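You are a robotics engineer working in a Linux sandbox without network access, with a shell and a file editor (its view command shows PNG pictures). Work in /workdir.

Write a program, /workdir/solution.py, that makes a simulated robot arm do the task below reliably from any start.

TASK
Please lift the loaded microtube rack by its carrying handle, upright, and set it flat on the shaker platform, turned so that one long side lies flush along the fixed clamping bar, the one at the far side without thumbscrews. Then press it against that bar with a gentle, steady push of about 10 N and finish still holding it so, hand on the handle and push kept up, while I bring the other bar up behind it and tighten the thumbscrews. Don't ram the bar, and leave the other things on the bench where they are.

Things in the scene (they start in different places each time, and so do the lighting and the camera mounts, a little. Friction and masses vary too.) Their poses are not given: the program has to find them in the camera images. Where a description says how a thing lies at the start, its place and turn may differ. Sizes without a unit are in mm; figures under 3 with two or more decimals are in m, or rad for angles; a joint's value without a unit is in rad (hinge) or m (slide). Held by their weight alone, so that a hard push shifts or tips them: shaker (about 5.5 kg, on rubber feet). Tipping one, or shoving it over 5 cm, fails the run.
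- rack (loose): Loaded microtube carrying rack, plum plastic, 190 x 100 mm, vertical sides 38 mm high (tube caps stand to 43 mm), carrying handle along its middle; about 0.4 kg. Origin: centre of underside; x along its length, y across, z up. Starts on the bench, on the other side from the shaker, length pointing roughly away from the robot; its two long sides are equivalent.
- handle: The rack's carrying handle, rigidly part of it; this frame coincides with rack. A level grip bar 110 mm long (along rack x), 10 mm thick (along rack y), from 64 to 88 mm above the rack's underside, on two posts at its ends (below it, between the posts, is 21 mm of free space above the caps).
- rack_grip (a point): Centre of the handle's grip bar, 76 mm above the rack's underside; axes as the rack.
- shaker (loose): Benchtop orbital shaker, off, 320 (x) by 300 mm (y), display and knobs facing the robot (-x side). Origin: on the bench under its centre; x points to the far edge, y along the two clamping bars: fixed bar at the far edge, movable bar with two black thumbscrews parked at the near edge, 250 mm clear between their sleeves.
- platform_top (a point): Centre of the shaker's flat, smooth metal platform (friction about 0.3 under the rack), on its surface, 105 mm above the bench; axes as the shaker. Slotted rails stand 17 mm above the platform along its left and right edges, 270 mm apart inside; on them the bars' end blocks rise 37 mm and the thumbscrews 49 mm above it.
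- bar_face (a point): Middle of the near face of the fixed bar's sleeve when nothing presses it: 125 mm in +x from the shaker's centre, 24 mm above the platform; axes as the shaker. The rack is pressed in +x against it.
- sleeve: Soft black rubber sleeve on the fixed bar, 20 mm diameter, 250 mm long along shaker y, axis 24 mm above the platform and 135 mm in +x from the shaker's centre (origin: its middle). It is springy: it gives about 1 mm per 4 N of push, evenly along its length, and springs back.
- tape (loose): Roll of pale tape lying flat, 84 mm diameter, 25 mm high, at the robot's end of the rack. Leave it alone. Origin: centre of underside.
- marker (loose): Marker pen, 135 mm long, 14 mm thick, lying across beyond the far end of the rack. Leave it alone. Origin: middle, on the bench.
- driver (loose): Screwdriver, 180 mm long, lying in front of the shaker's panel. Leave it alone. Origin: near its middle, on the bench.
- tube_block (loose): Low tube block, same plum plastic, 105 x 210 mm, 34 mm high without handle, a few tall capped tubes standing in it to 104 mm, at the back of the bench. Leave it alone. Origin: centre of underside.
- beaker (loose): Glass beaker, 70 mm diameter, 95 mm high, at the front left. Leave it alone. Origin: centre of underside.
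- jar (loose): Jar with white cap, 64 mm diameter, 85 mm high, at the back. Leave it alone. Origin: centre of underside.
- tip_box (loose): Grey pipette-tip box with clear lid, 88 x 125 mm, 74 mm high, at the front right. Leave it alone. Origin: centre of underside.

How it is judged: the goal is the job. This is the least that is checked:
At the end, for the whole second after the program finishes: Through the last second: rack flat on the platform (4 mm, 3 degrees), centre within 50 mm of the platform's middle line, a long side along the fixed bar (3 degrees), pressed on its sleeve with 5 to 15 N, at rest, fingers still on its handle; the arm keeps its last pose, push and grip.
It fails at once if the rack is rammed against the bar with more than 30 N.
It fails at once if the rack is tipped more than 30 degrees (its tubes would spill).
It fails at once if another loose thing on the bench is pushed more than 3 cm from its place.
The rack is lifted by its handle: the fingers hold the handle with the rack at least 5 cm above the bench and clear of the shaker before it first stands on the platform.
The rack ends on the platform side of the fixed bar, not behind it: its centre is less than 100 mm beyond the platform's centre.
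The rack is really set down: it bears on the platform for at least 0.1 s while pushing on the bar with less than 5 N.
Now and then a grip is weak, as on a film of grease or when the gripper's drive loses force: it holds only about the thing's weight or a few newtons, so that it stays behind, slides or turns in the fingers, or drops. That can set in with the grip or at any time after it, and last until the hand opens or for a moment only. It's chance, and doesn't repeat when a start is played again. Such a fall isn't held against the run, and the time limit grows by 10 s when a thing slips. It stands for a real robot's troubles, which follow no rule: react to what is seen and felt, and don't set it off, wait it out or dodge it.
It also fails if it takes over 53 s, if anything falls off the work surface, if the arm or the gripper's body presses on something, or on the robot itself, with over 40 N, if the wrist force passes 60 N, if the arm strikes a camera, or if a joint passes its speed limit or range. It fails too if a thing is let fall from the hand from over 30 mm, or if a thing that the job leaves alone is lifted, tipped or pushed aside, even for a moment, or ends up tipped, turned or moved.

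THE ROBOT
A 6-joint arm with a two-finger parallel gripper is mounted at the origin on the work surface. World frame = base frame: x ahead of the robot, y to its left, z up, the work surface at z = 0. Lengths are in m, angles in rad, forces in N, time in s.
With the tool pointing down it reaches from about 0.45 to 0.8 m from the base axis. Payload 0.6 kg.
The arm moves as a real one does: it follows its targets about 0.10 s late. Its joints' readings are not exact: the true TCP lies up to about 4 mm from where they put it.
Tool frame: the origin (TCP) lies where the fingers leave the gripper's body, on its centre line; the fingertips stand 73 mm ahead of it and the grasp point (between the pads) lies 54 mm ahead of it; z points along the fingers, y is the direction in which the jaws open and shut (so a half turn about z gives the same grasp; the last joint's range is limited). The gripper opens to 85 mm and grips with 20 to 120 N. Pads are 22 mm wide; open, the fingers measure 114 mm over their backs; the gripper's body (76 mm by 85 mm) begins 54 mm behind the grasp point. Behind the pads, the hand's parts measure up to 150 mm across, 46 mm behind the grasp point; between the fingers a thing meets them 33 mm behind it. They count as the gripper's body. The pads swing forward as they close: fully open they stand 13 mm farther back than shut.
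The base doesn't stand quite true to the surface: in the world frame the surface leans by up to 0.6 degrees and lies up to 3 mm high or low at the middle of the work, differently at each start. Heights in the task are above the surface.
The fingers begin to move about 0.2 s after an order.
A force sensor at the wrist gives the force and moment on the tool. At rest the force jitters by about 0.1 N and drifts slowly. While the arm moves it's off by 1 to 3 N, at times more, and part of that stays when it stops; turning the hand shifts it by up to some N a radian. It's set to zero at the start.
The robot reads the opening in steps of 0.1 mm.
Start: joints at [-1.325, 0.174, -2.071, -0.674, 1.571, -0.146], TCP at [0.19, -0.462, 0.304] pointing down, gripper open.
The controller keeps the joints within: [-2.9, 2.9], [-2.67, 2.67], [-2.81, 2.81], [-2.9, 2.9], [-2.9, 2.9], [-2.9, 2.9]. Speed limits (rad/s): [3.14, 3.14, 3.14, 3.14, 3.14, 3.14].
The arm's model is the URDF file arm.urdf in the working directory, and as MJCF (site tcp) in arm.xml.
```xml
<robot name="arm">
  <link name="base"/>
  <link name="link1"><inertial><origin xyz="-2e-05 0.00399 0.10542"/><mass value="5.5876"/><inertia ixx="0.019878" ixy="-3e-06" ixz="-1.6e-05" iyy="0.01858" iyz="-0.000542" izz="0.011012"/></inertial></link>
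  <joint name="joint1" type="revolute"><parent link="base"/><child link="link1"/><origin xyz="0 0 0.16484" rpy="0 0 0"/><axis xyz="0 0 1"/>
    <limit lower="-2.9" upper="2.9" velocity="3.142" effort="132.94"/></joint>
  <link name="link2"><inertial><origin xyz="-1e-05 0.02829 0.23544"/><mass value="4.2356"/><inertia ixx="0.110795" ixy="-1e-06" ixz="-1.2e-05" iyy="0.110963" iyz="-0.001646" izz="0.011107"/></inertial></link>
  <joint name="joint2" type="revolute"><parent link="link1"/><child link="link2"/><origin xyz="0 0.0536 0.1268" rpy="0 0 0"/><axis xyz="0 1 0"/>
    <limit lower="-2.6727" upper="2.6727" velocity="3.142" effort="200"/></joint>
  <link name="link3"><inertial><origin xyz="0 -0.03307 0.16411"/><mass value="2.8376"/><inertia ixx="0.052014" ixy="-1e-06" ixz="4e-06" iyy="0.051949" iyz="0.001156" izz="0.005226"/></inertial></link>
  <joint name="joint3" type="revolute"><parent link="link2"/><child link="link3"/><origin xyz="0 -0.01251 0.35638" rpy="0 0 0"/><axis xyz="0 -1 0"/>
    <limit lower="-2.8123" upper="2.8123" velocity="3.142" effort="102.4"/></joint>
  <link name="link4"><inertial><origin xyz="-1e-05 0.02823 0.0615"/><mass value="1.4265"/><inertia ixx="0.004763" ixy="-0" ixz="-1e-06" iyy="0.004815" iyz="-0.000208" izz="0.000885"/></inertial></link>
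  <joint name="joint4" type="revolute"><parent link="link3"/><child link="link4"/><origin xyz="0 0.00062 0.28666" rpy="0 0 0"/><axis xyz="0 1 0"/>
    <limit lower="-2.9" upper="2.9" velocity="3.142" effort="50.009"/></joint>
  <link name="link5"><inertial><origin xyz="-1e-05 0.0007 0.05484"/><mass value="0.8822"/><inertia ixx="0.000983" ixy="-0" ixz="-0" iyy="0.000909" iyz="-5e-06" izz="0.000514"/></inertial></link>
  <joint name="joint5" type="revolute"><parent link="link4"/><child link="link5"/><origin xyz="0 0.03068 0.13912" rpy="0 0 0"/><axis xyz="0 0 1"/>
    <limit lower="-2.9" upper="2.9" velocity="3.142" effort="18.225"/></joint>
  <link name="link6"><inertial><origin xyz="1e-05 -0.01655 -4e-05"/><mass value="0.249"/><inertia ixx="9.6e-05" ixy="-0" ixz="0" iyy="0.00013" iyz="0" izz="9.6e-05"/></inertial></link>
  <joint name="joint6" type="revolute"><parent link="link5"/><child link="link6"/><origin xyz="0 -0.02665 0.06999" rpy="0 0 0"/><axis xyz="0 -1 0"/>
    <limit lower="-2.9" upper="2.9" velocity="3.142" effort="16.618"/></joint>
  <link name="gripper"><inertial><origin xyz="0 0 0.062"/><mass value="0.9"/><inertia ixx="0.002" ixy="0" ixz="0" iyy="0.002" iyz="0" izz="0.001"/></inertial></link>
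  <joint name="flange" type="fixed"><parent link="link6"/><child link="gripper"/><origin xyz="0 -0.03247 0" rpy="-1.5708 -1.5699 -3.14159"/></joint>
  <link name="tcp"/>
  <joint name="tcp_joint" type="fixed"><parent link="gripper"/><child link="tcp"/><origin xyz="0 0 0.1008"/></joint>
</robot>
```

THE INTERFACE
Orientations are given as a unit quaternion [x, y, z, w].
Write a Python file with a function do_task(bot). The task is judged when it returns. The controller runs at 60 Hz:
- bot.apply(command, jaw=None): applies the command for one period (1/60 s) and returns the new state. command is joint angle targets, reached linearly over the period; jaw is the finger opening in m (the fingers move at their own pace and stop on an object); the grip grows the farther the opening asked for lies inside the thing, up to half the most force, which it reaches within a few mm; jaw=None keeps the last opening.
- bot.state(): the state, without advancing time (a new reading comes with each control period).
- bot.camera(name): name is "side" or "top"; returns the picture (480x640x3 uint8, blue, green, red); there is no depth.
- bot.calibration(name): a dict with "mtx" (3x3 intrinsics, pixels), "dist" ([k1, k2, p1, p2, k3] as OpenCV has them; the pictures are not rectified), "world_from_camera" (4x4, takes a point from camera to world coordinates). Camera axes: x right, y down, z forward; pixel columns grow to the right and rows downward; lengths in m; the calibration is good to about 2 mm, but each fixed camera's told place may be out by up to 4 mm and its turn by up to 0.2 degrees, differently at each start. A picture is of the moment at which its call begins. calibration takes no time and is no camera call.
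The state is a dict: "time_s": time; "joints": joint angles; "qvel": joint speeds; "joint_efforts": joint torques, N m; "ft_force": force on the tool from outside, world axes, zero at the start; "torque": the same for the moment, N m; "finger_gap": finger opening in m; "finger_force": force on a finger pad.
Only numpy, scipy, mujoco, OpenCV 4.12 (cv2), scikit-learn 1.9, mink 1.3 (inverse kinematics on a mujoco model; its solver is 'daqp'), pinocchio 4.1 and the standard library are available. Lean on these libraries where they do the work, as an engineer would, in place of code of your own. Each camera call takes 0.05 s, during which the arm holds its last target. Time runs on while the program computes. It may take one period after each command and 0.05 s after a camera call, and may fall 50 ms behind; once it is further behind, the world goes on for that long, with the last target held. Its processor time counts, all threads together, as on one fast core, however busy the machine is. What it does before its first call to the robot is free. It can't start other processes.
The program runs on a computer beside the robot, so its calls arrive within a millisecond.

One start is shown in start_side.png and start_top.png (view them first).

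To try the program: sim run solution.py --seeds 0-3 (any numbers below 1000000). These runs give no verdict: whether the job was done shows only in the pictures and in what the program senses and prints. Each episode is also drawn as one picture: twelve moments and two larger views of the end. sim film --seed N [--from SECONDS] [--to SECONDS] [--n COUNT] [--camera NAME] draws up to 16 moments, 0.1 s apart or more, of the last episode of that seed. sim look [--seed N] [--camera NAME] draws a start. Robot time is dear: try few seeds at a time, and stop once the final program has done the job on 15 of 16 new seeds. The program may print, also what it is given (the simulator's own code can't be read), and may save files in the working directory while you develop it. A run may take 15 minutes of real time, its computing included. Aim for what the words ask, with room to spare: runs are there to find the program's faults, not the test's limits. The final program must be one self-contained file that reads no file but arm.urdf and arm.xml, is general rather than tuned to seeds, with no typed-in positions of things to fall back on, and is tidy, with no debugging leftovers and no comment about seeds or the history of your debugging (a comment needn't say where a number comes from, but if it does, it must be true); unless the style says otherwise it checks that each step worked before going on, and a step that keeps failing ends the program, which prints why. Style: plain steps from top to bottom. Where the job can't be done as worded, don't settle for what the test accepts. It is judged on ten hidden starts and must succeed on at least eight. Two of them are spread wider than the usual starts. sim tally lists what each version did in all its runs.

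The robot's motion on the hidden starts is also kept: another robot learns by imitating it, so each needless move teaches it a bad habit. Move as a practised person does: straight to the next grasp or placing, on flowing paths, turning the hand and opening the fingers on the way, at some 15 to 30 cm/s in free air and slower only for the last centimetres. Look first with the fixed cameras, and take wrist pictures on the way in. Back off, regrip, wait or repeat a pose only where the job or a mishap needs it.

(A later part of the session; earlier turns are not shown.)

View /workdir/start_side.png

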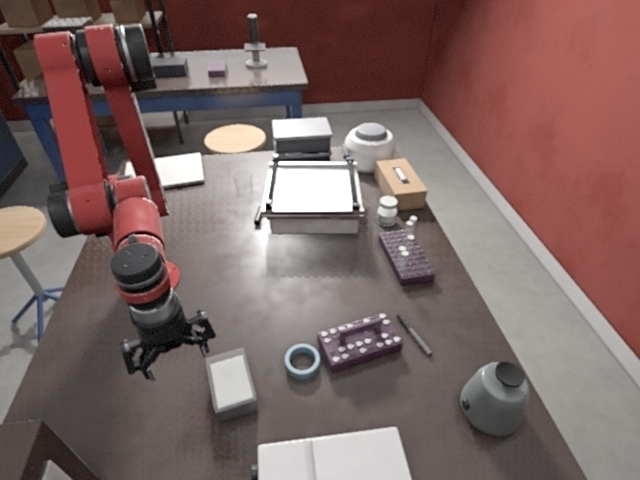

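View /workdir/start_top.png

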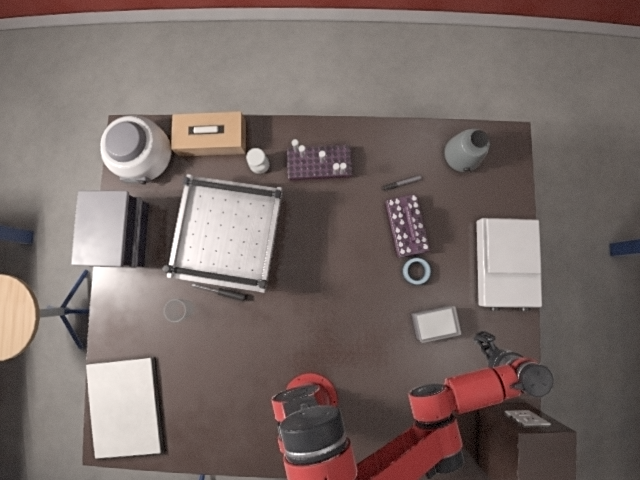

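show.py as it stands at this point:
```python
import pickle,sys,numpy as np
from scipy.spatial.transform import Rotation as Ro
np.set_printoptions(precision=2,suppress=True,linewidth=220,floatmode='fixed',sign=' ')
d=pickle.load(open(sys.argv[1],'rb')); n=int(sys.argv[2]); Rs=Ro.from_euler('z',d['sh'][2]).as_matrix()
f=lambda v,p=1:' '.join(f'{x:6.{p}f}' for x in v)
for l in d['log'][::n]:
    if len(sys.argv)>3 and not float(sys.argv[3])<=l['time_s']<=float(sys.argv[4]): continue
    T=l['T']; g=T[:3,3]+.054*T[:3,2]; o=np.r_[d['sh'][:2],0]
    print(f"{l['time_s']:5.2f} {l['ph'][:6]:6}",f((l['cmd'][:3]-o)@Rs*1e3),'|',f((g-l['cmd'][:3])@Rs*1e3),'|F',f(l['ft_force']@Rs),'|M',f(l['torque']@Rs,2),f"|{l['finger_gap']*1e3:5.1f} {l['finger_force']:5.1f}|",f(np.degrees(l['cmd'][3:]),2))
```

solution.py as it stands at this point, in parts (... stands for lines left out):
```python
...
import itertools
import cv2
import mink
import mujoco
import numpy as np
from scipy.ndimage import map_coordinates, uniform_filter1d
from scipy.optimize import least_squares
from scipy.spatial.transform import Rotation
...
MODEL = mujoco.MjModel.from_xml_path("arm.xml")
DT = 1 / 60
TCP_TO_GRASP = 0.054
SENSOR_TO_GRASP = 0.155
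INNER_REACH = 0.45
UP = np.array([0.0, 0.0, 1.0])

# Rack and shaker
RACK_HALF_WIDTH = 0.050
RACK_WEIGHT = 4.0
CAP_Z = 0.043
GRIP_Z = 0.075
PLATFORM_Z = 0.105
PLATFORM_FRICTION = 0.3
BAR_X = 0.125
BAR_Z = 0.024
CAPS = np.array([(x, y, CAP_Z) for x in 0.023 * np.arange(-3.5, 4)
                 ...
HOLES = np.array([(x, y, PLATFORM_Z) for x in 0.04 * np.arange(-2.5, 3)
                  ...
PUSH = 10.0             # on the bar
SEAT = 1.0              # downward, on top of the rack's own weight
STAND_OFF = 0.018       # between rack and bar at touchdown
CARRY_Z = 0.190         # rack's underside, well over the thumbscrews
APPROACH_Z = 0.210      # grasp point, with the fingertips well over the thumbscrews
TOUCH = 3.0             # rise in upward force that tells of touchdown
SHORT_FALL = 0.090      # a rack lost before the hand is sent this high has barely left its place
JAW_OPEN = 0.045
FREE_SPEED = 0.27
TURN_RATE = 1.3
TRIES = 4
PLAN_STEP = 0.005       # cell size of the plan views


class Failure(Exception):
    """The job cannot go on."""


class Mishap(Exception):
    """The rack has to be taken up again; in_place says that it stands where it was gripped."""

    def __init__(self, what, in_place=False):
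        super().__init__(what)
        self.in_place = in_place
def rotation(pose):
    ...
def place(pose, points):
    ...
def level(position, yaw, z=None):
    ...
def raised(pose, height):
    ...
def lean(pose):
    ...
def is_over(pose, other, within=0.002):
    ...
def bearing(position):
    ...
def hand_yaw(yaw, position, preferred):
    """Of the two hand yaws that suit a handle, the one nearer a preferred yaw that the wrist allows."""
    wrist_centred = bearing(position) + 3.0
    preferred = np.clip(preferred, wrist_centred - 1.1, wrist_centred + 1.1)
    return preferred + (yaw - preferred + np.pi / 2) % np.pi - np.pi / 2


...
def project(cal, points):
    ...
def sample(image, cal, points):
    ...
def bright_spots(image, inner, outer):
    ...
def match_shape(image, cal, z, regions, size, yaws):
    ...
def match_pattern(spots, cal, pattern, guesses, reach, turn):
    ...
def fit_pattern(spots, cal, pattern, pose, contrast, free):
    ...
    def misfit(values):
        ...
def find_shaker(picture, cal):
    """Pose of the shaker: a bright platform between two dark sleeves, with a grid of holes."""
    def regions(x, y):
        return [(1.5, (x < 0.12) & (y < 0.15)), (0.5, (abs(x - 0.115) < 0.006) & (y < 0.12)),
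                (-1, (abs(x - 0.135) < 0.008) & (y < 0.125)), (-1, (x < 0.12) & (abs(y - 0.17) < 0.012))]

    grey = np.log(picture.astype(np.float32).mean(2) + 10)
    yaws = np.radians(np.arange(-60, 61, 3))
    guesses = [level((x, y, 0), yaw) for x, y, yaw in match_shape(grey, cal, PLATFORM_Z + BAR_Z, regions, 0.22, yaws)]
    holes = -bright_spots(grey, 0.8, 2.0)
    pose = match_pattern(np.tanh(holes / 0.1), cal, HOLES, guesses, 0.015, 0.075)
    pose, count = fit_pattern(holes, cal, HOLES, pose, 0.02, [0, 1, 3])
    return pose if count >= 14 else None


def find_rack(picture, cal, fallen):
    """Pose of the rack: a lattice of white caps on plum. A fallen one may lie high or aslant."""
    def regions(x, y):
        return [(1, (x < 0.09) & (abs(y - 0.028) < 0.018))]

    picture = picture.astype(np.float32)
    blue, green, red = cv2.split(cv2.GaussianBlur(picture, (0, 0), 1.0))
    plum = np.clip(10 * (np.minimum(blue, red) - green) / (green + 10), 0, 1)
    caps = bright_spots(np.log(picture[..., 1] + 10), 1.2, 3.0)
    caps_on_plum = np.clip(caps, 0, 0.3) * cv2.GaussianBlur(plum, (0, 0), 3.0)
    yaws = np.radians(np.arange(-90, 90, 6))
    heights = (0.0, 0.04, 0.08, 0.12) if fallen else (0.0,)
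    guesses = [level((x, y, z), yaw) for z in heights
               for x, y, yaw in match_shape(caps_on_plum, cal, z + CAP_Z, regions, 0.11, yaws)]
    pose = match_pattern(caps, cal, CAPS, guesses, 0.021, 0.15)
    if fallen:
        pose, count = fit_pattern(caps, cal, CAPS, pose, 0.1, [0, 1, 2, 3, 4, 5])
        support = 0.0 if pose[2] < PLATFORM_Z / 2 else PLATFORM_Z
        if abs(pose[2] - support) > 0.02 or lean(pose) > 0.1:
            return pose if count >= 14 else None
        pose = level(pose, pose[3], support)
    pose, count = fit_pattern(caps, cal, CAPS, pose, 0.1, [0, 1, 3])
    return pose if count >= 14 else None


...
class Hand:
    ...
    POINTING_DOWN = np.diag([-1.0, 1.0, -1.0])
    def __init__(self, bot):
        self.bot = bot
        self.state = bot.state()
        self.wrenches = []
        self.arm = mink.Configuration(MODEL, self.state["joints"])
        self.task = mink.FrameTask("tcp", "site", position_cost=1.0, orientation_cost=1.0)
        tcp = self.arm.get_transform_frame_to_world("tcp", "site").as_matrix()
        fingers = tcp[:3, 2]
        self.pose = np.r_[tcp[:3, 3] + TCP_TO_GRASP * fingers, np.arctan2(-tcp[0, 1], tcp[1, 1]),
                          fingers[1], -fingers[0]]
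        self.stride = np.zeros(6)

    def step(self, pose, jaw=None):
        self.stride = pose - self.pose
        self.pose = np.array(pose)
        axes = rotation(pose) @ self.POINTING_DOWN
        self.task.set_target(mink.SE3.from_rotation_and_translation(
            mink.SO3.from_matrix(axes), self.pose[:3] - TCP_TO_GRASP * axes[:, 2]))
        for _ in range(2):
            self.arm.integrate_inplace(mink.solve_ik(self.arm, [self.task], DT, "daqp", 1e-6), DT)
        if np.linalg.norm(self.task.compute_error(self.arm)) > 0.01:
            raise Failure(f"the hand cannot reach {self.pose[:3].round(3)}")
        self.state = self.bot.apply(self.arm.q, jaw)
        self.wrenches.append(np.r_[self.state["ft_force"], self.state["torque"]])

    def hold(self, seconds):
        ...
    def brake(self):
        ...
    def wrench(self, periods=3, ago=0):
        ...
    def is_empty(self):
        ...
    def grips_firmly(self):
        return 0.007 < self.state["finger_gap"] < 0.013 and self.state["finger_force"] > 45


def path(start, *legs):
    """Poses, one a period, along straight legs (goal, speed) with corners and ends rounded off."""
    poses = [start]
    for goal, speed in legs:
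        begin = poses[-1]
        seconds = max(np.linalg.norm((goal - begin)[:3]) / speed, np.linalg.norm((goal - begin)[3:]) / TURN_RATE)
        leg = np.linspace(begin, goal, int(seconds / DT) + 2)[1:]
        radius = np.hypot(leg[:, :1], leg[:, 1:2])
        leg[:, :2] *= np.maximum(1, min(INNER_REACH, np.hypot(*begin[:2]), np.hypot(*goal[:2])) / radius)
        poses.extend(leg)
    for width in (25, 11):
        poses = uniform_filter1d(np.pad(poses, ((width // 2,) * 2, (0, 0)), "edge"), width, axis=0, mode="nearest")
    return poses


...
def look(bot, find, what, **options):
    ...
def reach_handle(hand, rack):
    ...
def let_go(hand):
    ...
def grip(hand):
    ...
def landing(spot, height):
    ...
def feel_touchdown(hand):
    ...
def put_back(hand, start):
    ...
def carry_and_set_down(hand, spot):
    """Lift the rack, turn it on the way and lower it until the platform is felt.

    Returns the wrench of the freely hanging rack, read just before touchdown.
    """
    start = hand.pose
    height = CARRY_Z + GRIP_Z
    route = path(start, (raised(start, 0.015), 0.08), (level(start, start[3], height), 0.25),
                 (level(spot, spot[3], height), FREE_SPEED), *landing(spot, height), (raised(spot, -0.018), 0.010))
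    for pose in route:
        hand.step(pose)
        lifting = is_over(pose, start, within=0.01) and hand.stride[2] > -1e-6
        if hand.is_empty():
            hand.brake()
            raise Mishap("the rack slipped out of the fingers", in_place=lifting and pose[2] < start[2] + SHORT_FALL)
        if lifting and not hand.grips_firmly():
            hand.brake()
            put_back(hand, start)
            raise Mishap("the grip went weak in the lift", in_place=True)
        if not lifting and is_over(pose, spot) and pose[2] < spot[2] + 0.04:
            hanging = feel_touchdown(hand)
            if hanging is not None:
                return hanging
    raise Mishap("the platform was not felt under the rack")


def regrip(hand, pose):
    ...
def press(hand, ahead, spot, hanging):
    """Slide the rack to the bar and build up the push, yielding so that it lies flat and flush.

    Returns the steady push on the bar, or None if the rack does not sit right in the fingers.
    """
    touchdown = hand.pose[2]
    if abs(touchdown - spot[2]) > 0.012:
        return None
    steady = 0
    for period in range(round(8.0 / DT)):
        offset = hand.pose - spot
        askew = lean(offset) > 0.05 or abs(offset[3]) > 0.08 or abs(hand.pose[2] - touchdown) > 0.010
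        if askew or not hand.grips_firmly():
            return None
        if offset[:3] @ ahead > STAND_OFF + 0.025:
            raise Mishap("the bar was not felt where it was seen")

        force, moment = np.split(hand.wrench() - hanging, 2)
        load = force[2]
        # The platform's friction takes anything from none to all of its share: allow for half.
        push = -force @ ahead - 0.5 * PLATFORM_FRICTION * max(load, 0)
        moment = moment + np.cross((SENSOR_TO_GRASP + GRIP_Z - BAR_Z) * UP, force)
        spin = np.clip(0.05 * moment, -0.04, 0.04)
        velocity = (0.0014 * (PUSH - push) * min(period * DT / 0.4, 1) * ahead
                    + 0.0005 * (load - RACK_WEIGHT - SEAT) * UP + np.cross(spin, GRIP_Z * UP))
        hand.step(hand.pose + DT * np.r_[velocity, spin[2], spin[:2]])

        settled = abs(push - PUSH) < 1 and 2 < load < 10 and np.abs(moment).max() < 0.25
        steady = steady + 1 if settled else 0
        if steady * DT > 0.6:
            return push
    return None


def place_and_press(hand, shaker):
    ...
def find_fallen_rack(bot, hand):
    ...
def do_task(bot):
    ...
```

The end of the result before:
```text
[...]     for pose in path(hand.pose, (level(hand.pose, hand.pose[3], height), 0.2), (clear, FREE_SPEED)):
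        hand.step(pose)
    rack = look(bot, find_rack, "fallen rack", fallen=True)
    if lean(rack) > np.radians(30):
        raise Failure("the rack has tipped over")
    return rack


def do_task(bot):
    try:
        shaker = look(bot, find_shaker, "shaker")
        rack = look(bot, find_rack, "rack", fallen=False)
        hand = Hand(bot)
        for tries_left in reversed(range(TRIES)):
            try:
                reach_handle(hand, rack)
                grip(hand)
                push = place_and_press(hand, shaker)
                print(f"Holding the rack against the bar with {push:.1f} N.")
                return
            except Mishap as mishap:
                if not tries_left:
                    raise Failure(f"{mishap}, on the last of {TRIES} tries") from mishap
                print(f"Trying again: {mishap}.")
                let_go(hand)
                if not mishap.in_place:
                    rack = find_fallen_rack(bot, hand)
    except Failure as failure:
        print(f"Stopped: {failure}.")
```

```bash
cd /workdir; python show.py logs/570_-138.pkl 5 4.0 11.5 | cut -c1-135
```

View /workdir/pics/film_36_8.png

```text
 4.05 reach_  132.9  240.4  101.8 |   -1.6    1.5   10.6 |F    0.2    0.7    0.1 |M  -0.00   0.00   0.00 | 45.0   0.0| 157.99   0.00  -
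 4.13 reach_  132.9  240.4   91.7 |   -1.7    1.6    8.2 |F    0.2    0.2   -0.6 |M   0.01   0.00  -0.00 | 45.0   0.0| 157.99   0.00  -
 4.22 reach_  132.9  240.4   84.4 |   -1.7    1.6    5.2 |F   -0.0    0.5   -0.9 |M   0.01   0.02  -0.01 | 45.0   0.0| 157.99   0.00  -
 4.30 reach_  132.9  240.4   79.8 |   -1.3    1.5    3.0 |F    0.4    0.0   -0.5 |M  -0.00  -0.00  -0.02 | 45.0   0.0| 157.99   0.00  -
 4.38 reach_  132.9  240.4   77.0 |   -0.7    1.3    2.1 |F    0.3    0.6   -0.3 |M   0.01   0.00  -0.01 | 45.0   0.0| 157.99   0.00  -
 4.47 reach_  132.9  240.4   75.5 |   -0.4    0.8    1.3 |F    0.2   -0.1   -0.0 |M   0.02  -0.00   0.00 | 45.0   0.0| 157.99   0.00  -
 4.55 reach_  132.9  240.4   75.0 |   -0.3    0.5    0.5 |F    0.2    0.2   -0.0 |M   0.02   0.00   0.00 | 45.0   0.0| 157.99   0.00  -
 4.63 grip    132.9  240.4   75.0 |   -0.2    0.3    0.1 |F    0.5    0.1    0.1 |M   0.02  -0.01  -0.00 | 45.0   0.0| 157.99   0.00  -
 4.72 grip    132.9  240.4   75.0 |   -0.1    0.2    0.2 |F    0.5   -0.1    0.2 |M   0.00   0.00  -0.01 | 45.0   0.0| 157.99   0.00  -
 4.80 grip    132.9  240.4   75.0 |   -0.1    0.1    0.2 |F    0.3    0.2   -0.1 |M   0.01   0.01  -0.01 | 45.0   0.0| 157.99   0.00  -
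 4.88 grip    132.9  240.4   75.0 |   -0.1    0.0    0.2 |F    0.3   -0.1    0.2 |M   0.01  -0.00  -0.01 | 34.3   0.0| 157.99   0.00  -
 4.97 grip    132.9  240.4   75.0 |   -0.2    0.0   -0.0 |F    0.3    0.4    0.1 |M   0.02   0.00  -0.01 | 21.7   0.0| 157.99   0.00  -
 5.05 grip    132.9  240.4   75.0 |   -0.1   -0.4    0.0 |F   -3.4    1.5    7.0 |M  -0.17   0.54  -0.04 |  9.4  30.0| 157.99   0.00  -
 5.13 carry_  132.9  240.4   75.0 |    0.1   -0.4    0.0 |F    1.1   -0.4   -0.2 |M  -0.22  -0.04   0.00 |  9.0  62.2| 157.99   0.00  -
 5.22 carry_  132.9  240.4   75.5 |    0.0   -0.4   -0.5 |F    0.3    0.6    0.4 |M  -0.08   0.14  -0.01 |  9.0  62.3| 157.99   0.00  -
 5.30 carry_  132.9  240.4   77.1 |    0.0   -0.4   -2.0 |F    1.0    0.2    0.1 |M  -0.07  -0.02   0.01 |  9.0  62.3| 157.99   0.00  -
 5.38 carry_  132.9  240.4   80.4 |   -0.8   -0.3   -5.2 |F    0.3   -0.2   -3.4 |M  -0.12  -0.19   0.03 |  9.0  61.8| 157.99   0.00  -
 5.47 carry_  132.9  240.4   86.7 |   -2.1   -0.0  -10.0 |F    0.2    0.3   -5.8 |M   0.01   0.04  -0.01 |  9.0  61.5| 157.99   0.00  -
 5.55 carry_  132.9  240.4   97.0 |   -2.1    0.1  -13.9 |F    0.4    0.2   -5.6 |M  -0.01   0.00  -0.01 |  9.0  61.5| 157.99   0.00  -
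 5.63 carry_  132.9  240.4  110.9 |   -1.6   -0.1  -16.6 |F    0.3   -0.3   -4.7 |M   0.01  -0.00  -0.01 |  9.0  61.5| 157.99   0.00  -
 5.72 carry_  132.9  240.4  127.9 |   -1.1   -0.0  -18.9 |F    0.3    0.2   -5.4 |M   0.01  -0.02  -0.01 |  9.0  61.5| 157.99   0.00  -
 5.80 carry_  132.9  240.4  147.1 |   -1.0   -0.1  -21.2 |F    0.8    1.1   -5.2 |M  -0.01   0.00  -0.01 |  9.0  61.5| 157.99   0.00  -
 5.88 carry_  132.9  240.4  167.3 |   -1.0   -0.1  -22.3 |F   -0.1   -0.3   -5.1 |M  -0.04  -0.01  -0.00 |  9.0  61.3| 157.99   0.00  -
 5.97 carry_  132.9  240.4  187.7 |   -0.8   -0.1  -22.0 |F    0.4   -0.8   -4.7 |M   0.01   0.00  -0.00 |  9.0  61.1| 157.99   0.00  -
 6.05 brake   132.9  240.4  206.9 |   -0.5   -0.1  -20.3 |F   -0.5   -0.7   -4.9 |M   0.00   0.00   0.00 |  8.9  64.1| 157.99   0.00  -
 6.13 brake   132.9  240.4  218.0 |   -0.2   -0.0  -11.8 |F    0.1   -0.0   -3.6 |M   0.01   0.07  -0.00 |  8.9  64.1| 157.99   0.00  -
 6.22 put_ba  132.9  240.4  220.2 |    1.3   -0.2    0.7 |F    0.0    0.3   -1.5 |M   0.01  -0.03  -0.00 |  8.9  64.2| 157.99   0.00  -
 6.30 put_ba  132.9  240.4  220.1 |    1.1   -0.1    3.6 |F    1.1    0.4   -1.8 |M   0.00  -0.08  -0.01 |  8.9  64.2| 157.99   0.00  -
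 6.38 put_ba  132.9  240.4  218.8 |   -1.3   -0.1    0.2 |F   -0.2    0.3   -5.6 |M   0.01   0.12  -0.03 |  8.9  64.1| 157.99   0.00  -
 6.47 put_ba  132.9  240.4  215.3 |   -0.9   -0.0    2.5 |F    0.2    0.2   -3.9 |M   0.01   0.05   0.00 |  8.9  64.1| 157.99   0.00  -
 6.55 put_ba  132.9  240.4  209.5 |    0.4   -0.1    6.9 |F    0.7   -0.3   -3.3 |M  -0.00  -0.03  -0.01 |  8.9  64.1| 157.99   0.00  -
 6.63 put_ba  132.9  240.4  201.1 |    0.4   -0.1    9.3 |F    0.4    0.2   -3.5 |M   0.01  -0.00  -0.01 |  8.9  64.1| 157.99   0.00  -
 6.72 put_ba  132.9  240.4  190.6 |   -0.1   -0.1   10.6 |F    0.8   -0.3   -4.0 |M   0.01   0.03  -0.01 |  8.9  64.1| 157.99   0.00  -
 6.80 put_ba  132.9  240.4  178.6 |   -0.2   -0.1   11.8 |F    0.2    0.2   -3.9 |M  -0.01  -0.00  -0.01 |  8.9  64.1| 157.99   0.00  -
 6.88 put_ba  132.9  240.4  166.4 |   -0.2   -0.1   12.1 |F    0.0   -0.0   -4.0 |M   0.02   0.00  -0.00 |  8.9  64.1| 157.99   0.00  -
 6.97 put_ba  132.9  240.4  154.2 |   -0.4   -0.1   11.7 |F    0.2    0.0   -3.9 |M  -0.00   0.01  -0.00 |  8.9  64.1| 157.99   0.00  -
 7.05 put_ba  132.9  240.4  142.3 |   -0.5   -0.1   11.2 |F    0.8    0.7   -4.6 |M   0.01   0.00  -0.00 |  8.9  64.1| 157.99   0.00  -
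 7.13 put_ba  132.9  240.4  131.5 |   -0.5   -0.1   10.1 |F    0.5    0.3   -4.2 |M   0.00  -0.00  -0.01 |  8.9  64.1| 157.99   0.00  -
 7.22 put_ba  132.9  240.4  122.5 |   -0.7   -0.1    8.0 |F   -0.5    0.2   -4.9 |M   0.01  -0.01  -0.02 |  8.9  64.1| 157.99   0.00  -
 7.30 put_ba  132.9  240.4  115.3 |   -0.8   -0.1    6.0 |F    0.7    0.1   -5.5 |M  -0.00   0.02  -0.00 |  8.9  64.1| 157.99   0.00  -
 7.38 put_ba  132.9  240.4  109.8 |   -0.4   -0.1    4.8 |F    0.3   -0.2   -5.1 |M  -0.01   0.00  -0.00 |  8.9  64.1| 157.99   0.00  -
 7.47 put_ba  132.9  240.4  105.7 |   -0.1   -0.1    3.9 |F    0.5    0.6   -4.3 |M   0.01   0.01  -0.02 |  8.9  64.1| 157.99   0.00  -
 7.55 put_ba  132.9  240.4  102.4 |    0.1   -0.1    3.6 |F    0.4   -0.0   -4.2 |M   0.00   0.02  -0.01 |  8.9  64.1| 157.99   0.00  -
 7.63 put_ba  132.9  240.4   99.3 |    0.3   -0.1    3.6 |F    0.4    0.3   -4.6 |M   0.01   0.00  -0.02 |  8.9  64.1| 157.99   0.00  -
 7.72 put_ba  132.9  240.4   96.4 |    0.3   -0.1    3.5 |F    0.2    0.6   -4.2 |M   0.01   0.02  -0.01 |  8.9  64.1| 157.99   0.00  -
 7.80 put_ba  132.9  240.4   93.8 |    0.2   -0.1    3.0 |F    0.5    0.1   -3.9 |M   0.00   0.01   0.00 |  8.9  64.1| 157.99   0.00  -
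 7.88 put_ba  132.9  240.4   91.4 |    0.1   -0.1    2.6 |F    0.5   -0.0   -4.5 |M   0.01   0.01  -0.01 |  8.9  64.1| 157.99   0.00  -
 7.97 put_ba  132.9  240.4   89.2 |    0.1   -0.1    2.4 |F    0.3   -0.0   -4.2 |M   0.02   0.01  -0.02 |  8.9  64.1| 157.99   0.00  -
 8.05 put_ba  132.9  240.4   87.2 |    0.1   -0.1    2.3 |F    0.4    0.0   -4.1 |M   0.00   0.01   0.01 |  8.9  64.1| 157.99   0.00  -
 8.13 put_ba  132.9  240.4   85.2 |    0.1   -0.1    2.2 |F   -0.0   -0.1   -4.3 |M  -0.00   0.02  -0.01 |  8.9  64.1| 157.99   0.00  -
 8.22 put_ba  132.9  240.4   83.3 |    0.1   -0.1    2.1 |F    0.1   -0.2   -4.2 |M  -0.01   0.01  -0.01 |  8.9  64.1| 157.99   0.00  -
 8.30 put_ba  132.9  240.4   81.4 |    0.1   -0.1    2.0 |F    0.8    0.2   -4.6 |M   0.01   0.01  -0.01 |  8.9  64.1| 157.99   0.00  -
 8.38 put_ba  132.9  240.4   79.7 |    0.1   -0.1    1.8 |F    0.4    0.1   -4.6 |M   0.01   0.01  -0.01 |  8.9  64.1| 157.99   0.00  -
 8.47 put_ba  132.9  240.4   78.1 |    0.1   -0.1    1.7 |F    0.5    0.1   -4.4 |M   0.00   0.01  -0.01 |  8.9  64.1| 157.99   0.00  -
 8.55 put_ba  132.9  240.4   76.9 |    0.2   -0.0    1.6 |F   -0.8    1.3   -0.4 |M   0.03   0.30  -0.03 |  8.9  64.8| 157.99   0.00  -
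 8.63 hold    132.9  240.4   76.3 |    0.9   -0.0    2.1 |F   -1.1    0.7    1.5 |M  -0.07   0.52  -0.07 |  8.9  64.9| 157.99   0.00  -
 8.72 hold    132.9  240.4   76.3 |    1.1    0.0    2.0 |F   -1.6    0.5    3.3 |M  -0.14   0.74  -0.07 |  8.9  65.2| 157.99   0.00  -
 8.80 let_go  132.9  240.4   76.3 |    1.2   -0.0    2.0 |F   -1.8    0.5    3.7 |M  -0.12   0.77  -0.07 |  8.9  65.4| 157.99   0.00  -
 8.88 let_go  132.9  240.4   76.3 |    1.2    0.0    2.0 |F   -1.9    0.7    4.9 |M  -0.14   0.83  -0.08 |  8.9  65.5| 157.99   0.00  -
 8.97 let_go  132.9  240.4   76.3 |    1.2   -0.0    1.8 |F    0.6   -1.2    0.3 |M  -0.14   0.01  -0.03 | 10.3   1.7| 157.99   0.00  -
 9.05 let_go  132.9  240.4   76.3 |    0.2    0.0   -0.0 |F    0.2    0.1   -0.5 |M   0.00   0.01  -0.01 | 22.1   0.0| 157.99   0.00  -
 9.13 let_go  132.9  240.4   76.3 |    0.1    0.2   -0.3 |F    0.9   -0.3   -0.1 |M   0.00   0.02  -0.02 | 34.5   0.0| 157.99   0.00  -
 9.22 reach_  132.9  240.4   76.3 |    0.2    0.0   -0.1 |F    0.4   -0.3    0.1 |M   0.00  -0.00   0.00 | 44.7   0.0| 157.99   0.00  -
 9.30 reach_  132.9  240.4   76.2 |   -0.1    0.2   -0.4 |F    0.4    0.4   -0.1 |M   0.01  -0.00  -0.01 | 45.0   0.0| 157.99   0.00  -
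 9.38 reach_  132.9  240.4   76.0 |    0.1    0.1    0.0 |F    0.6    0.0    0.5 |M  -0.00   0.01  -0.01 | 45.0   0.0| 157.99   0.00  -
 9.47 reach_  132.9  240.4   75.7 |   -0.1    0.2   -0.1 |F    0.3    0.3   -0.3 |M   0.01  -0.01  -0.01 | 45.0   0.0| 157.99   0.00  -
 9.55 reach_  132.9  240.4   75.5 |   -0.2    0.2   -0.1 |F    0.2    0.6   -0.1 |M   0.00  -0.00  -0.00 | 45.0   0.0| 157.99   0.00  -
 9.63 reach_  132.9  240.4   75.2 |   -0.3    0.1   -0.1 |F    0.4    0.1    0.1 |M   0.00  -0.00  -0.00 | 45.0   0.0| 157.99   0.00  -
 9.72 reach_  132.9  240.4   75.0 |   -0.2    0.2   -0.1 |F    0.2    0.2    0.2 |M   0.01   0.00  -0.01 | 45.0   0.0| 157.99   0.00  -
 9.80 grip    132.9  240.4   75.0 |   -0.1    0.1   -0.1 |F    0.5    0.1    0.1 |M   0.01   0.01  -0.01 | 45.0   0.0| 157.99  -0.00  -
 9.88 grip    132.9  240.4   75.0 |   -0.1    0.2   -0.2 |F    0.5    0.3   -0.0 |M   0.02   0.00  -0.01 | 45.0   0.0| 157.99  -0.00  -
 9.97 grip    132.9  240.4   75.0 |   -0.0    0.1   -0.1 |F    0.4    0.1    0.1 |M   0.02   0.01  -0.01 | 45.0   0.0| 157.99  -0.00  -
10.05 grip    132.9  240.4   75.0 |   -0.0    0.2   -0.1 |F    0.1    0.2   -0.2 |M   0.02   0.00  -0.00 | 36.7   0.0| 157.99  -0.00  -
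10.13 grip    132.9  240.4   75.0 |   -0.1    0.1   -0.1 |F    0.3    0.2   -0.3 |M   0.00   0.01  -0.00 | 24.3   0.0| 157.99  -0.00  -
10.22 grip    132.9  240.4   75.0 |   -0.0    0.1   -0.0 |F    0.4    0.1   -0.0 |M   0.00  -0.00  -0.01 | 11.7   0.0| 157.99  -0.00  -
10.30 carry_  132.9  240.4   75.0 |    0.1    0.3    0.1 |F    0.1    1.3    1.3 |M   0.10   0.23  -0.01 |  9.0  61.4| 157.99  -0.00  -
10.38 carry_  132.9  240.4   75.4 |    0.1    0.3   -0.2 |F    0.2    1.3    1.3 |M   0.07   0.17  -0.01 |  9.0  61.3| 157.99  -0.00  -
10.47 carry_  132.9  240.4   76.6 |    0.1    0.3   -1.5 |F    0.3    1.1    1.0 |M   0.08   0.15   0.00 |  9.0  61.3| 157.99  -0.00  -
10.55 carry_  132.9  240.4   79.5 |   -0.5    0.0   -4.3 |F    0.9    0.4   -2.5 |M  -0.04  -0.15   0.02 |  9.0  60.8| 157.99  -0.00  -
10.63 carry_  132.9  240.4   85.2 |   -2.1    0.1   -9.2 |F    0.1    0.5   -5.0 |M   0.06   0.07  -0.00 |  9.0  60.4| 157.99  -0.00  -
10.72 carry_  132.9  240.4   94.6 |   -2.7    0.3  -13.8 |F    0.2    0.1   -5.8 |M   0.05   0.02  -0.01 |  9.0  60.4| 157.99  -0.00  -
10.80 carry_  132.9  240.4  107.9 |   -2.1   -0.0  -16.5 |F    0.3   -0.0   -5.2 |M  -0.05  -0.00  -0.02 |  9.0  60.4| 157.99  -0.00  -
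10.88 carry_  132.9  240.4  124.2 |   -1.5    0.2  -18.8 |F    0.2    0.5   -5.5 |M   0.02  -0.02  -0.01 |  9.0  60.4| 157.99  -0.00  -
10.97 carry_  132.9  240.4  143.1 |   -1.3    0.1  -21.1 |F   -0.6    0.3   -5.2 |M  -0.00   0.00  -0.00 |  9.0  60.4| 157.99  -0.00  -
11.05 carry_  132.9  240.4  163.3 |   -1.4    0.1  -22.6 |F    0.4    0.0   -5.5 |M   0.01   0.02   0.01 |  9.0  60.4| 157.99  -0.00  -
11.13 carry_  132.9  240.4  183.6 |   -1.1    0.1  -22.4 |F    0.2   -0.0   -4.7 |M   0.01   0.01   0.01 |  9.0  60.4| 157.99  -0.00  -
11.22 carry_  132.8  240.3  203.9 |   -0.9    0.1  -21.9 |F    0.1    0.4   -4.8 |M   0.00   0.00  -0.02 |  9.0  60.4| 157.97  -0.00  -
11.30 carry_  132.4  239.1  223.1 |   -0.6    1.4  -20.8 |F    0.7    0.5   -3.9 |M   0.03   0.01  -0.01 |  9.0  60.4| 157.66  -0.00  -
11.38 carry_  131.1  234.8  239.3 |    0.5    4.9  -17.5 |F    0.7   -0.3   -4.0 |M   0.08  -0.02   0.00 |  9.0  60.5| 156.56  -0.00  -
11.47 carry_  128.4  226.4  251.5 |    2.2    9.6  -12.5 |F    0.9    1.2   -3.3 |M   0.12  -0.03   0.00 |  9.0  60.5| 154.41  -0.00  -
```

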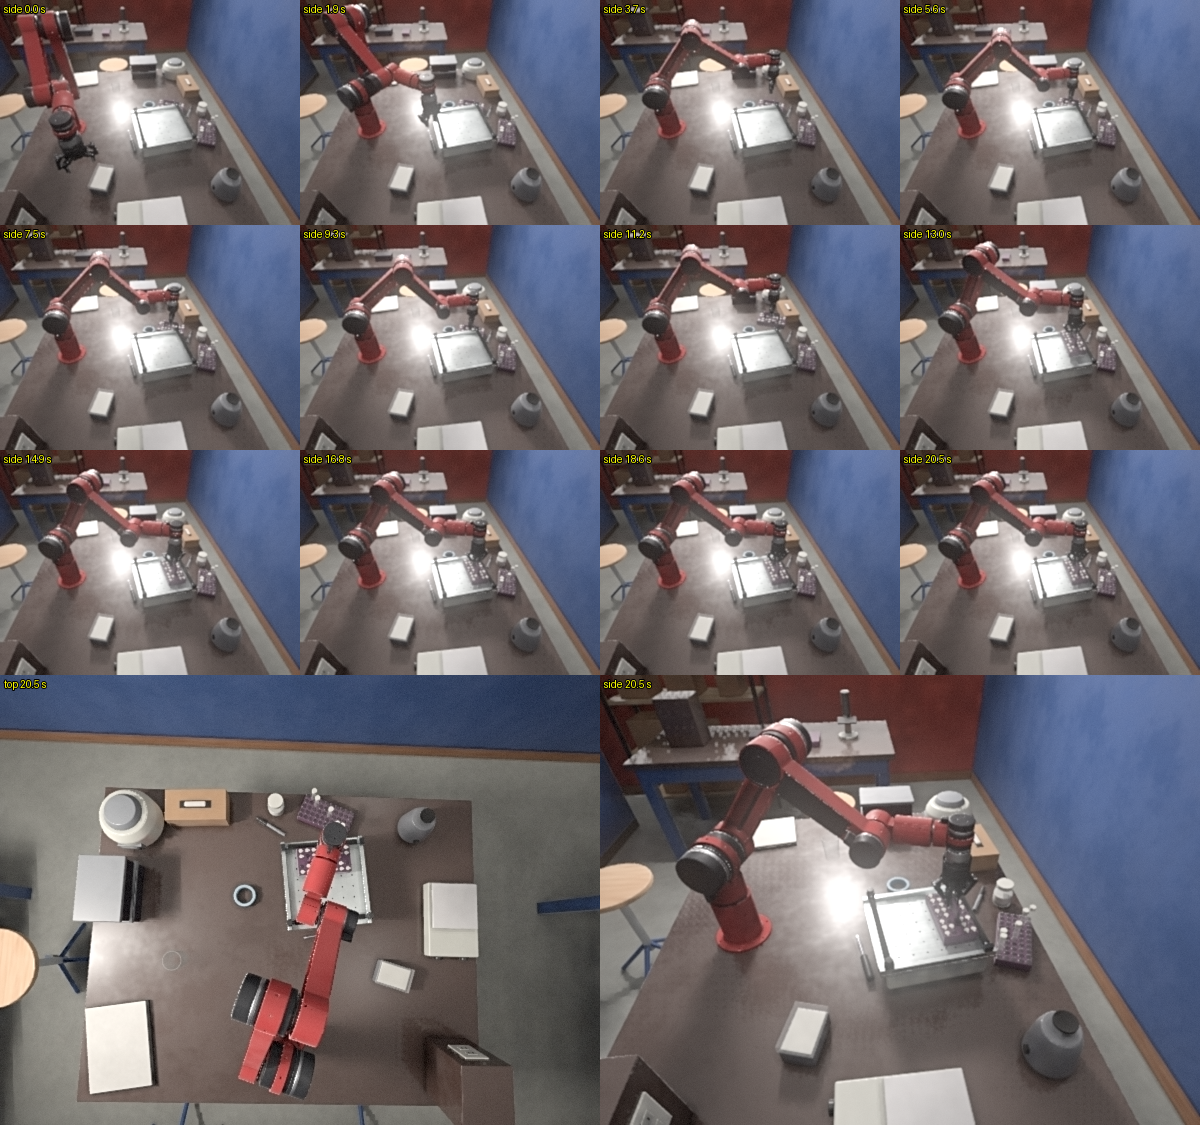

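```bash
cd /workdir; python - <<'E'
s=open('solution.py').read()
def r(a,b,n=1):
    global s
    assert s.count(a)==n,(a,s.count(a)); s=s.replace(a,b)
r("        self.stride = np.zeros(6)\n","        self.stride = np.zeros(6)\n        self.weak_periods = 0\n")
r('''self.state["torque"]])
''','''self.state["torque"]])
        self.weak_periods = 0 if self.grips_firmly() else self.weak_periods + 1
''')
r('''self.state["finger_force"] > 45
''','''self.state["finger_force"] > 45

    def grip_is_failing(self):
        """The grip is weak for longer than a mere flicker of the reading."""
        return self.weak_periods >= 5
''')
r("if lifting and not hand.grips_firmly():","if lifting and hand.grip_is_failing():")
r("if askew or not hand.grips_firmly():","if askew or hand.grip_is_failing():")
r("steady = steady + 1 if settled else 0","steady = steady + 1 if settled and hand.grips_firmly() else 0")
r("count >= 14","count >= MIN_SPOTS",3)
r("[0, 1, 3])","FLAT)",2); r("[0, 1, 2, 3, 4, 5])","ASLANT)")
r("PLAN_STEP = 0.005       # cell size of the plan views\n","""
# Seeing
PLAN_STEP = 0.005       # cell size of the plan views
MIN_SPOTS = 14          # caps or holes that must agree with a pose
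FLAT = [0, 1, 3]        # the entries of a pose that are fitted
ASLANT = [0, 1, 2, 3, 4, 5]
""")
r('''    """Poses, one a period, along straight legs (goal, speed) with corners and ends rounded off."""
''','''    """Poses, one a period, along legs (goal, speed), with corners and ends rounded off.

    A leg is straight, except that it bows out where it would pass too near the robot's base.
    """
''')
r("    wrist_centred = bearing(position) + 3.0\n","    wrist_centred = bearing(position) + 3.0     # the last joint is near zero at this yaw\n")
r("        moment = moment + np.cross(","        # Taken about the rack's centre at the bar's height, the moment vanishes when it lies flat and flush.\n        moment = moment + np.cross(")
r("# Rack and shaker\n","# Rack and shaker; the grids of tube caps and platform holes are measured from pictures\n")
open('solution.py','w').write(s)
E
sim run solution.py --seeds 100-107 | grep -v -e printed: -e drawn
```

```text
seed 100: ran (15.91 s, 0.26 s of it while the program computed)
  peaks (forces smoothed over 0.04 s; joint_speed as a share of its limit): {'wrist_N': 11.45, 'joint_speed': 0.29}
    Holding the rack against the bar with 9.4 N.
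seed 101: ran (14.44 s, 0.26 s of it while the program computed)
  peaks (forces smoothed over 0.04 s; joint_speed as a share of its limit): {'wrist_N': 10.92, 'joint_speed': 0.36}
    Holding the rack against the bar with 9.4 N.
seed 102: ran (14.43 s, 0.25 s of it while the program computed)
  peaks (forces smoothed over 0.04 s; joint_speed as a share of its limit): {'wrist_N': 11.62, 'joint_speed': 0.34}
    Holding the rack against the bar with 9.6 N.
seed 103: ran (13.68 s, 0.27 s of it while the program computed)
  peaks (forces smoothed over 0.04 s; joint_speed as a share of its limit): {'wrist_N': 11.12, 'joint_speed': 0.37}
    Holding the rack against the bar with 9.4 N.
seed 104: ran (14.94 s, 0.24 s of it while the program computed)
  peaks (forces smoothed over 0.04 s; joint_speed as a share of its limit): {'wrist_N': 11.06, 'joint_speed': 0.44}
    Holding the rack against the bar with 9.4 N.
seed 105: ran (15.32 s, 0.27 s of it while the program computed)
  peaks (forces smoothed over 0.04 s; joint_speed as a share of its limit): {'wrist_N': 11.34, 'joint_speed': 0.33}
    Holding the rack against the bar with 9.2 N.
seed 106: ran (13.85 s, 0.27 s of it while the program computed)
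  peaks (forces smoothed over 0.04 s; joint_speed as a share of its limit): {'wrist_N': 11.14, 'joint_speed': 0.38}
    Holding the rack against the bar with 9.3 N.
seed 107: ran (14.87 s, 0.26 s of it while the program computed)
  peaks (forces smoothed over 0.04 s; joint_speed as a share of its limit): {'wrist_N': 11.45, 'joint_speed': 0.41}
    Holding the rack against the bar with 9.4 N.
8 run
```

```bash
cd /workdir; sim run solution.py --seeds 108-115 | grep -v -e printed: -e drawn; python - <<'E'
import cv2,glob,numpy as np
for k,rng in enumerate((range(100,108),range(108,116))):
    ims=[cv2.imread(sorted(glob.glob(f'pics/film_*_{s}.png'))[-1])[675:] for s in rng]
    ims=[np.hstack([i[90:350,60:520],i[90:350,700:1160]]) for i in ims]
    cv2.imwrite(f'end{k}.png',np.vstack([np.hstack(ims[i:i+2]) for i in range(0,8,2)]))
E
sim tally | tail -30
```

View /workdir/end0.png

View /workdir/end1.png

```text
seed 108: ran (14.27 s, 0.27 s of it while the program computed)
  peaks (forces smoothed over 0.04 s; joint_speed as a share of its limit): {'wrist_N': 11.11, 'joint_speed': 0.55}
    Holding the rack against the bar with 9.6 N.
seed 109: ran (17.74 s, 0.26 s of it while the program computed)
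  peaks (forces smoothed over 0.04 s; joint_speed as a share of its limit): {'wrist_N': 11.14, 'joint_speed': 0.45}
    Trying again: the grip went weak in the lift.
    Holding the rack against the bar with 9.6 N.
seed 110: ran (14.91 s, 0.26 s of it while the program computed)
  peaks (forces smoothed over 0.04 s; joint_speed as a share of its limit): {'wrist_N': 11.48, 'joint_speed': 0.43}
    Holding the rack against the bar with 9.6 N.
seed 111: ran (15.22 s, 0.26 s of it while the program computed)
  peaks (forces smoothed over 0.04 s; joint_speed as a share of its limit): {'wrist_N': 11.34, 'joint_speed': 0.45}
    Holding the rack against the bar with 9.6 N.
seed 112: ran (15.51 s, 0.24 s of it while the program computed)
  peaks (forces smoothed over 0.04 s; joint_speed as a share of its limit): {'wrist_N': 11.35, 'joint_speed': 0.33}
    Holding the rack against the bar with 9.0 N.
seed 113: ran (15.99 s, 0.26 s of it while the program computed)
  peaks (forces smoothed over 0.04 s; joint_speed as a share of its limit): {'wrist_N': 10.99, 'joint_speed': 0.24}
    Holding the rack against the bar with 9.6 N.
seed 114: ran (14.63 s, 0.25 s of it while the program computed)
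  peaks (forces smoothed over 0.04 s; joint_speed as a share of its limit): {'wrist_N': 11.64, 'joint_speed': 0.43}
    Holding the rack against the bar with 9.5 N.
seed 115: ran (13.29 s, 0.26 s of it while the program computed)
  peaks (forces smoothed over 0.04 s; joint_speed as a share of its limit): {'wrist_N': 11.02, 'joint_speed': 0.41}
    Holding the rack against the bar with 9.4 N.
8 run
versions 1-3: 13 runs
version 4, t.py: 4 runs, on seeds 1-4; peak wrist force 11 N, highest fall 0 mm, largest shift of a thing to be left alone 0 mm
version 5, t.py: 8 runs, on seeds 20-27; peak wrist force 12 N, highest fall 0 mm, largest shift of a thing to be left alone 0 mm
version 6, ti.py: 1 runs, on seeds 2; peak wrist force 11 N, highest fall 148 mm, largest shift of a thing to be left alone 0 mm
version 7, ti.py: 1 runs, on seeds 3; peak wrist force 11 N, highest fall 41 mm, largest shift of a thing to be left alone 0 mm
version 8, ti.py: 2 runs, on seeds 1,4; peak wrist force 11 N, highest fall 49 mm, largest shift of a thing to be left alone 0 mm
version 9, ti.py: 2 runs, on seeds 22,25; peak wrist force 12 N, highest fall 48 mm, largest shift of a thing to be left alone 0 mm
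version 10, ti.py: 1 runs, on seeds 26; peak wrist force 12 N, highest fall 0 mm, largest shift of a thing to be left alone 0 mm
version 11, ti.py: 1 runs, on seeds 27; peak wrist force 11 N, highest fall 122 mm, largest shift of a thing to be left alone 0 mm
version 12, ti.py: 1 runs, on seeds 24; peak wrist force 11 N, highest fall 0 mm, largest shift of a thing to be left alone 0 mm
version 13, t.py: 2 runs, on seeds 6,8; peak wrist force 11 N, highest fall 0 mm, largest shift of a thing to be left alone 0 mm
version 14, ti.py: 1 runs, on seeds 24; peak wrist force 12 N, highest fall 5 mm, largest shift of a thing to be left alone 0 mm
version 15, solution.py as it stands: 16 runs, on seeds 100-115; peak wrist force 12 N, highest fall 0 mm, largest shift of a thing to be left alone 0 mm
```

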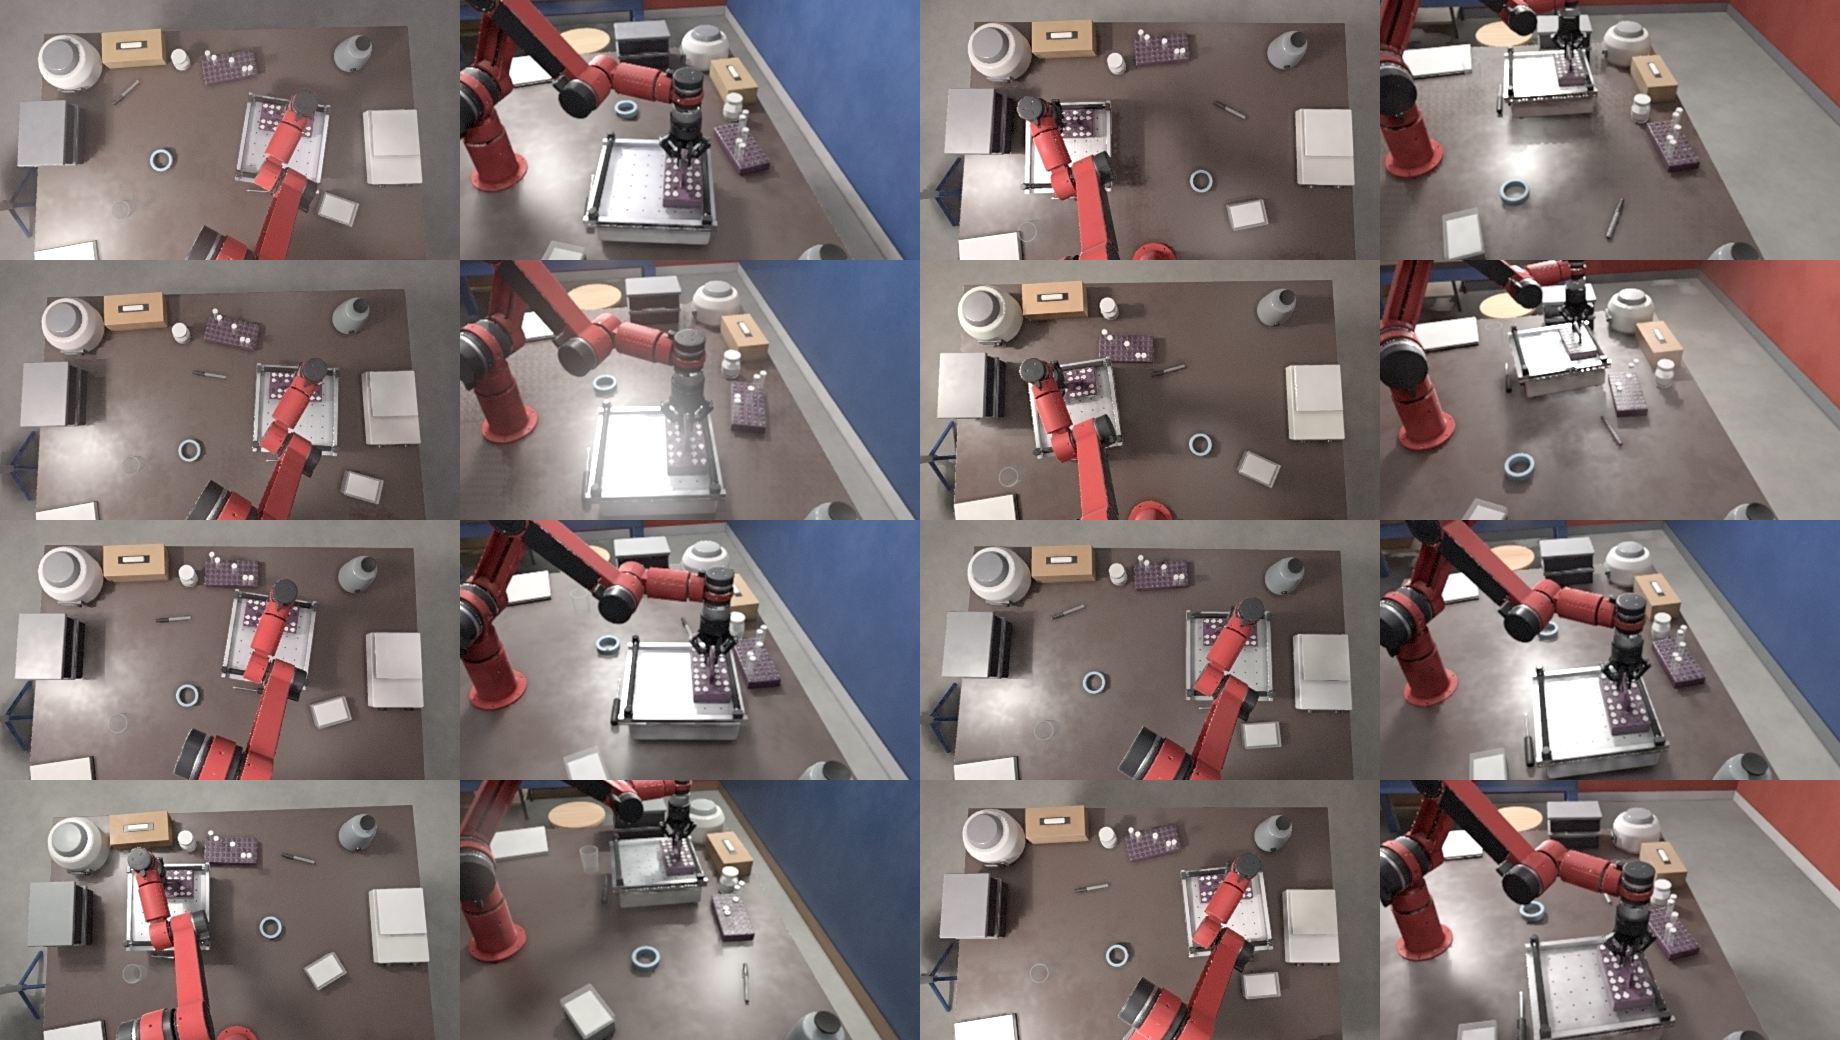

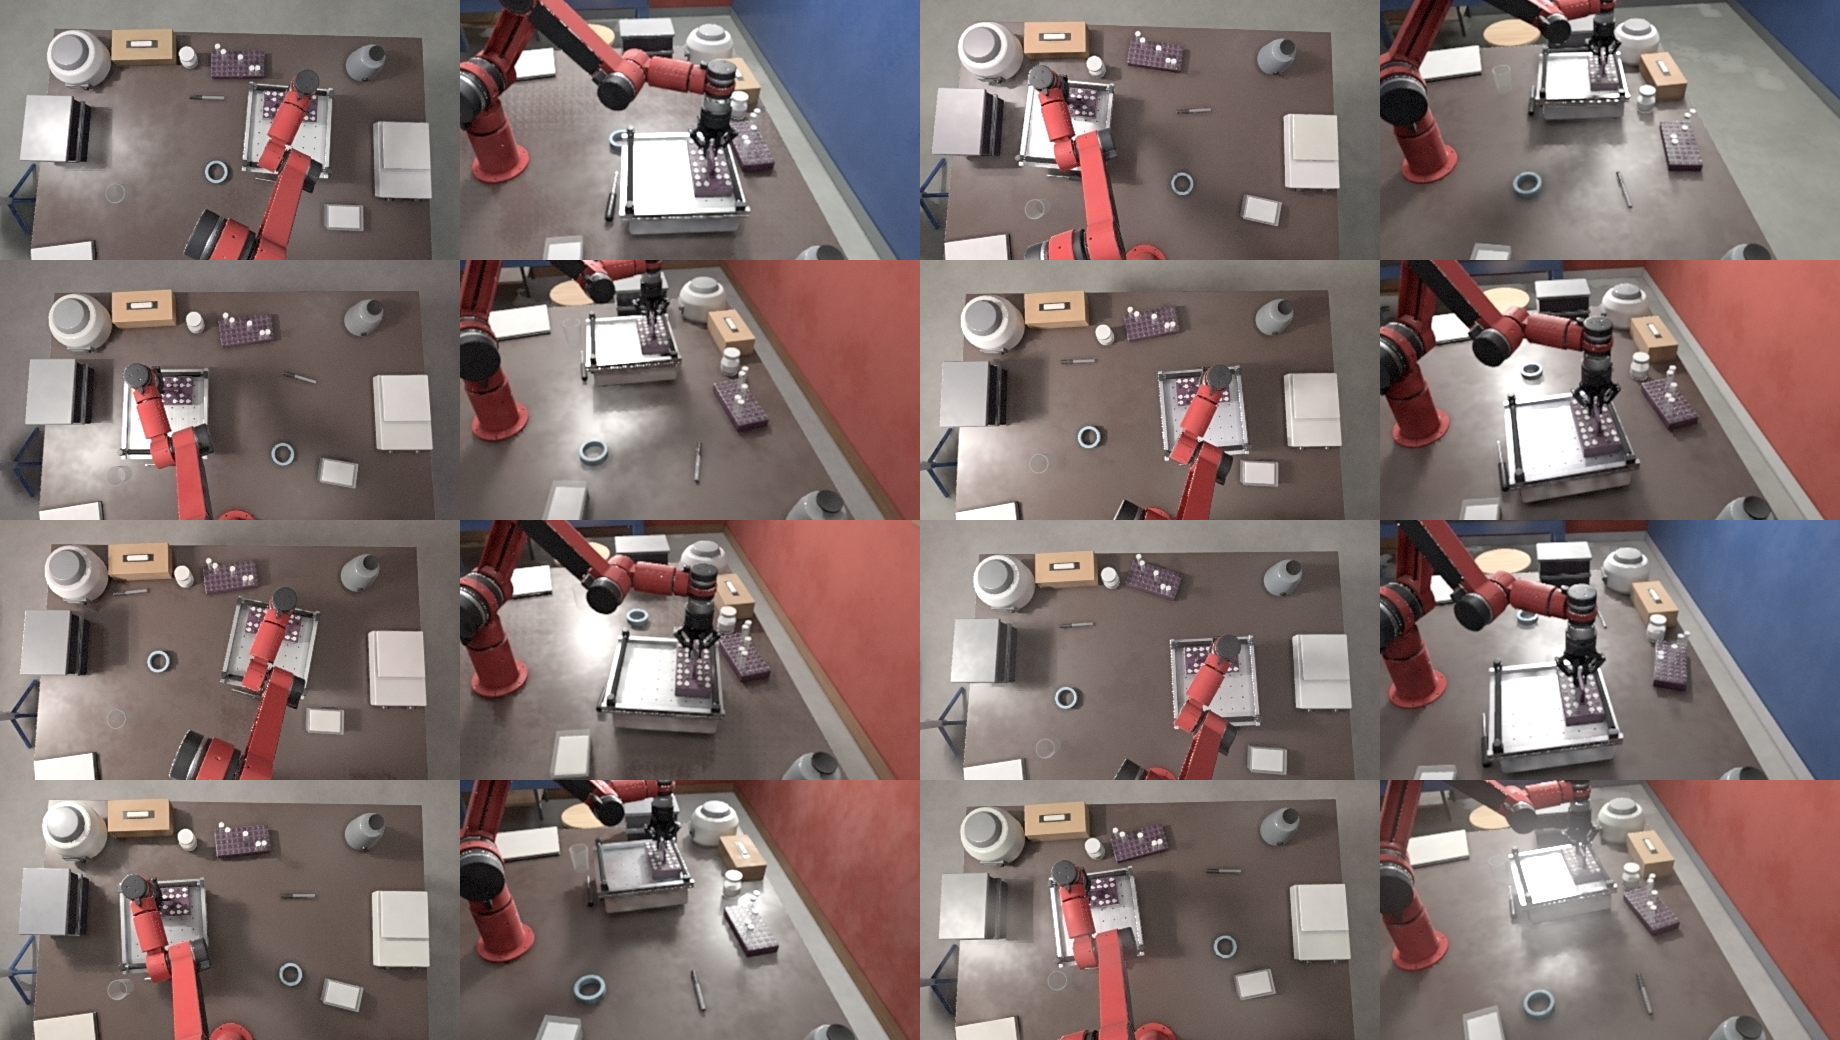

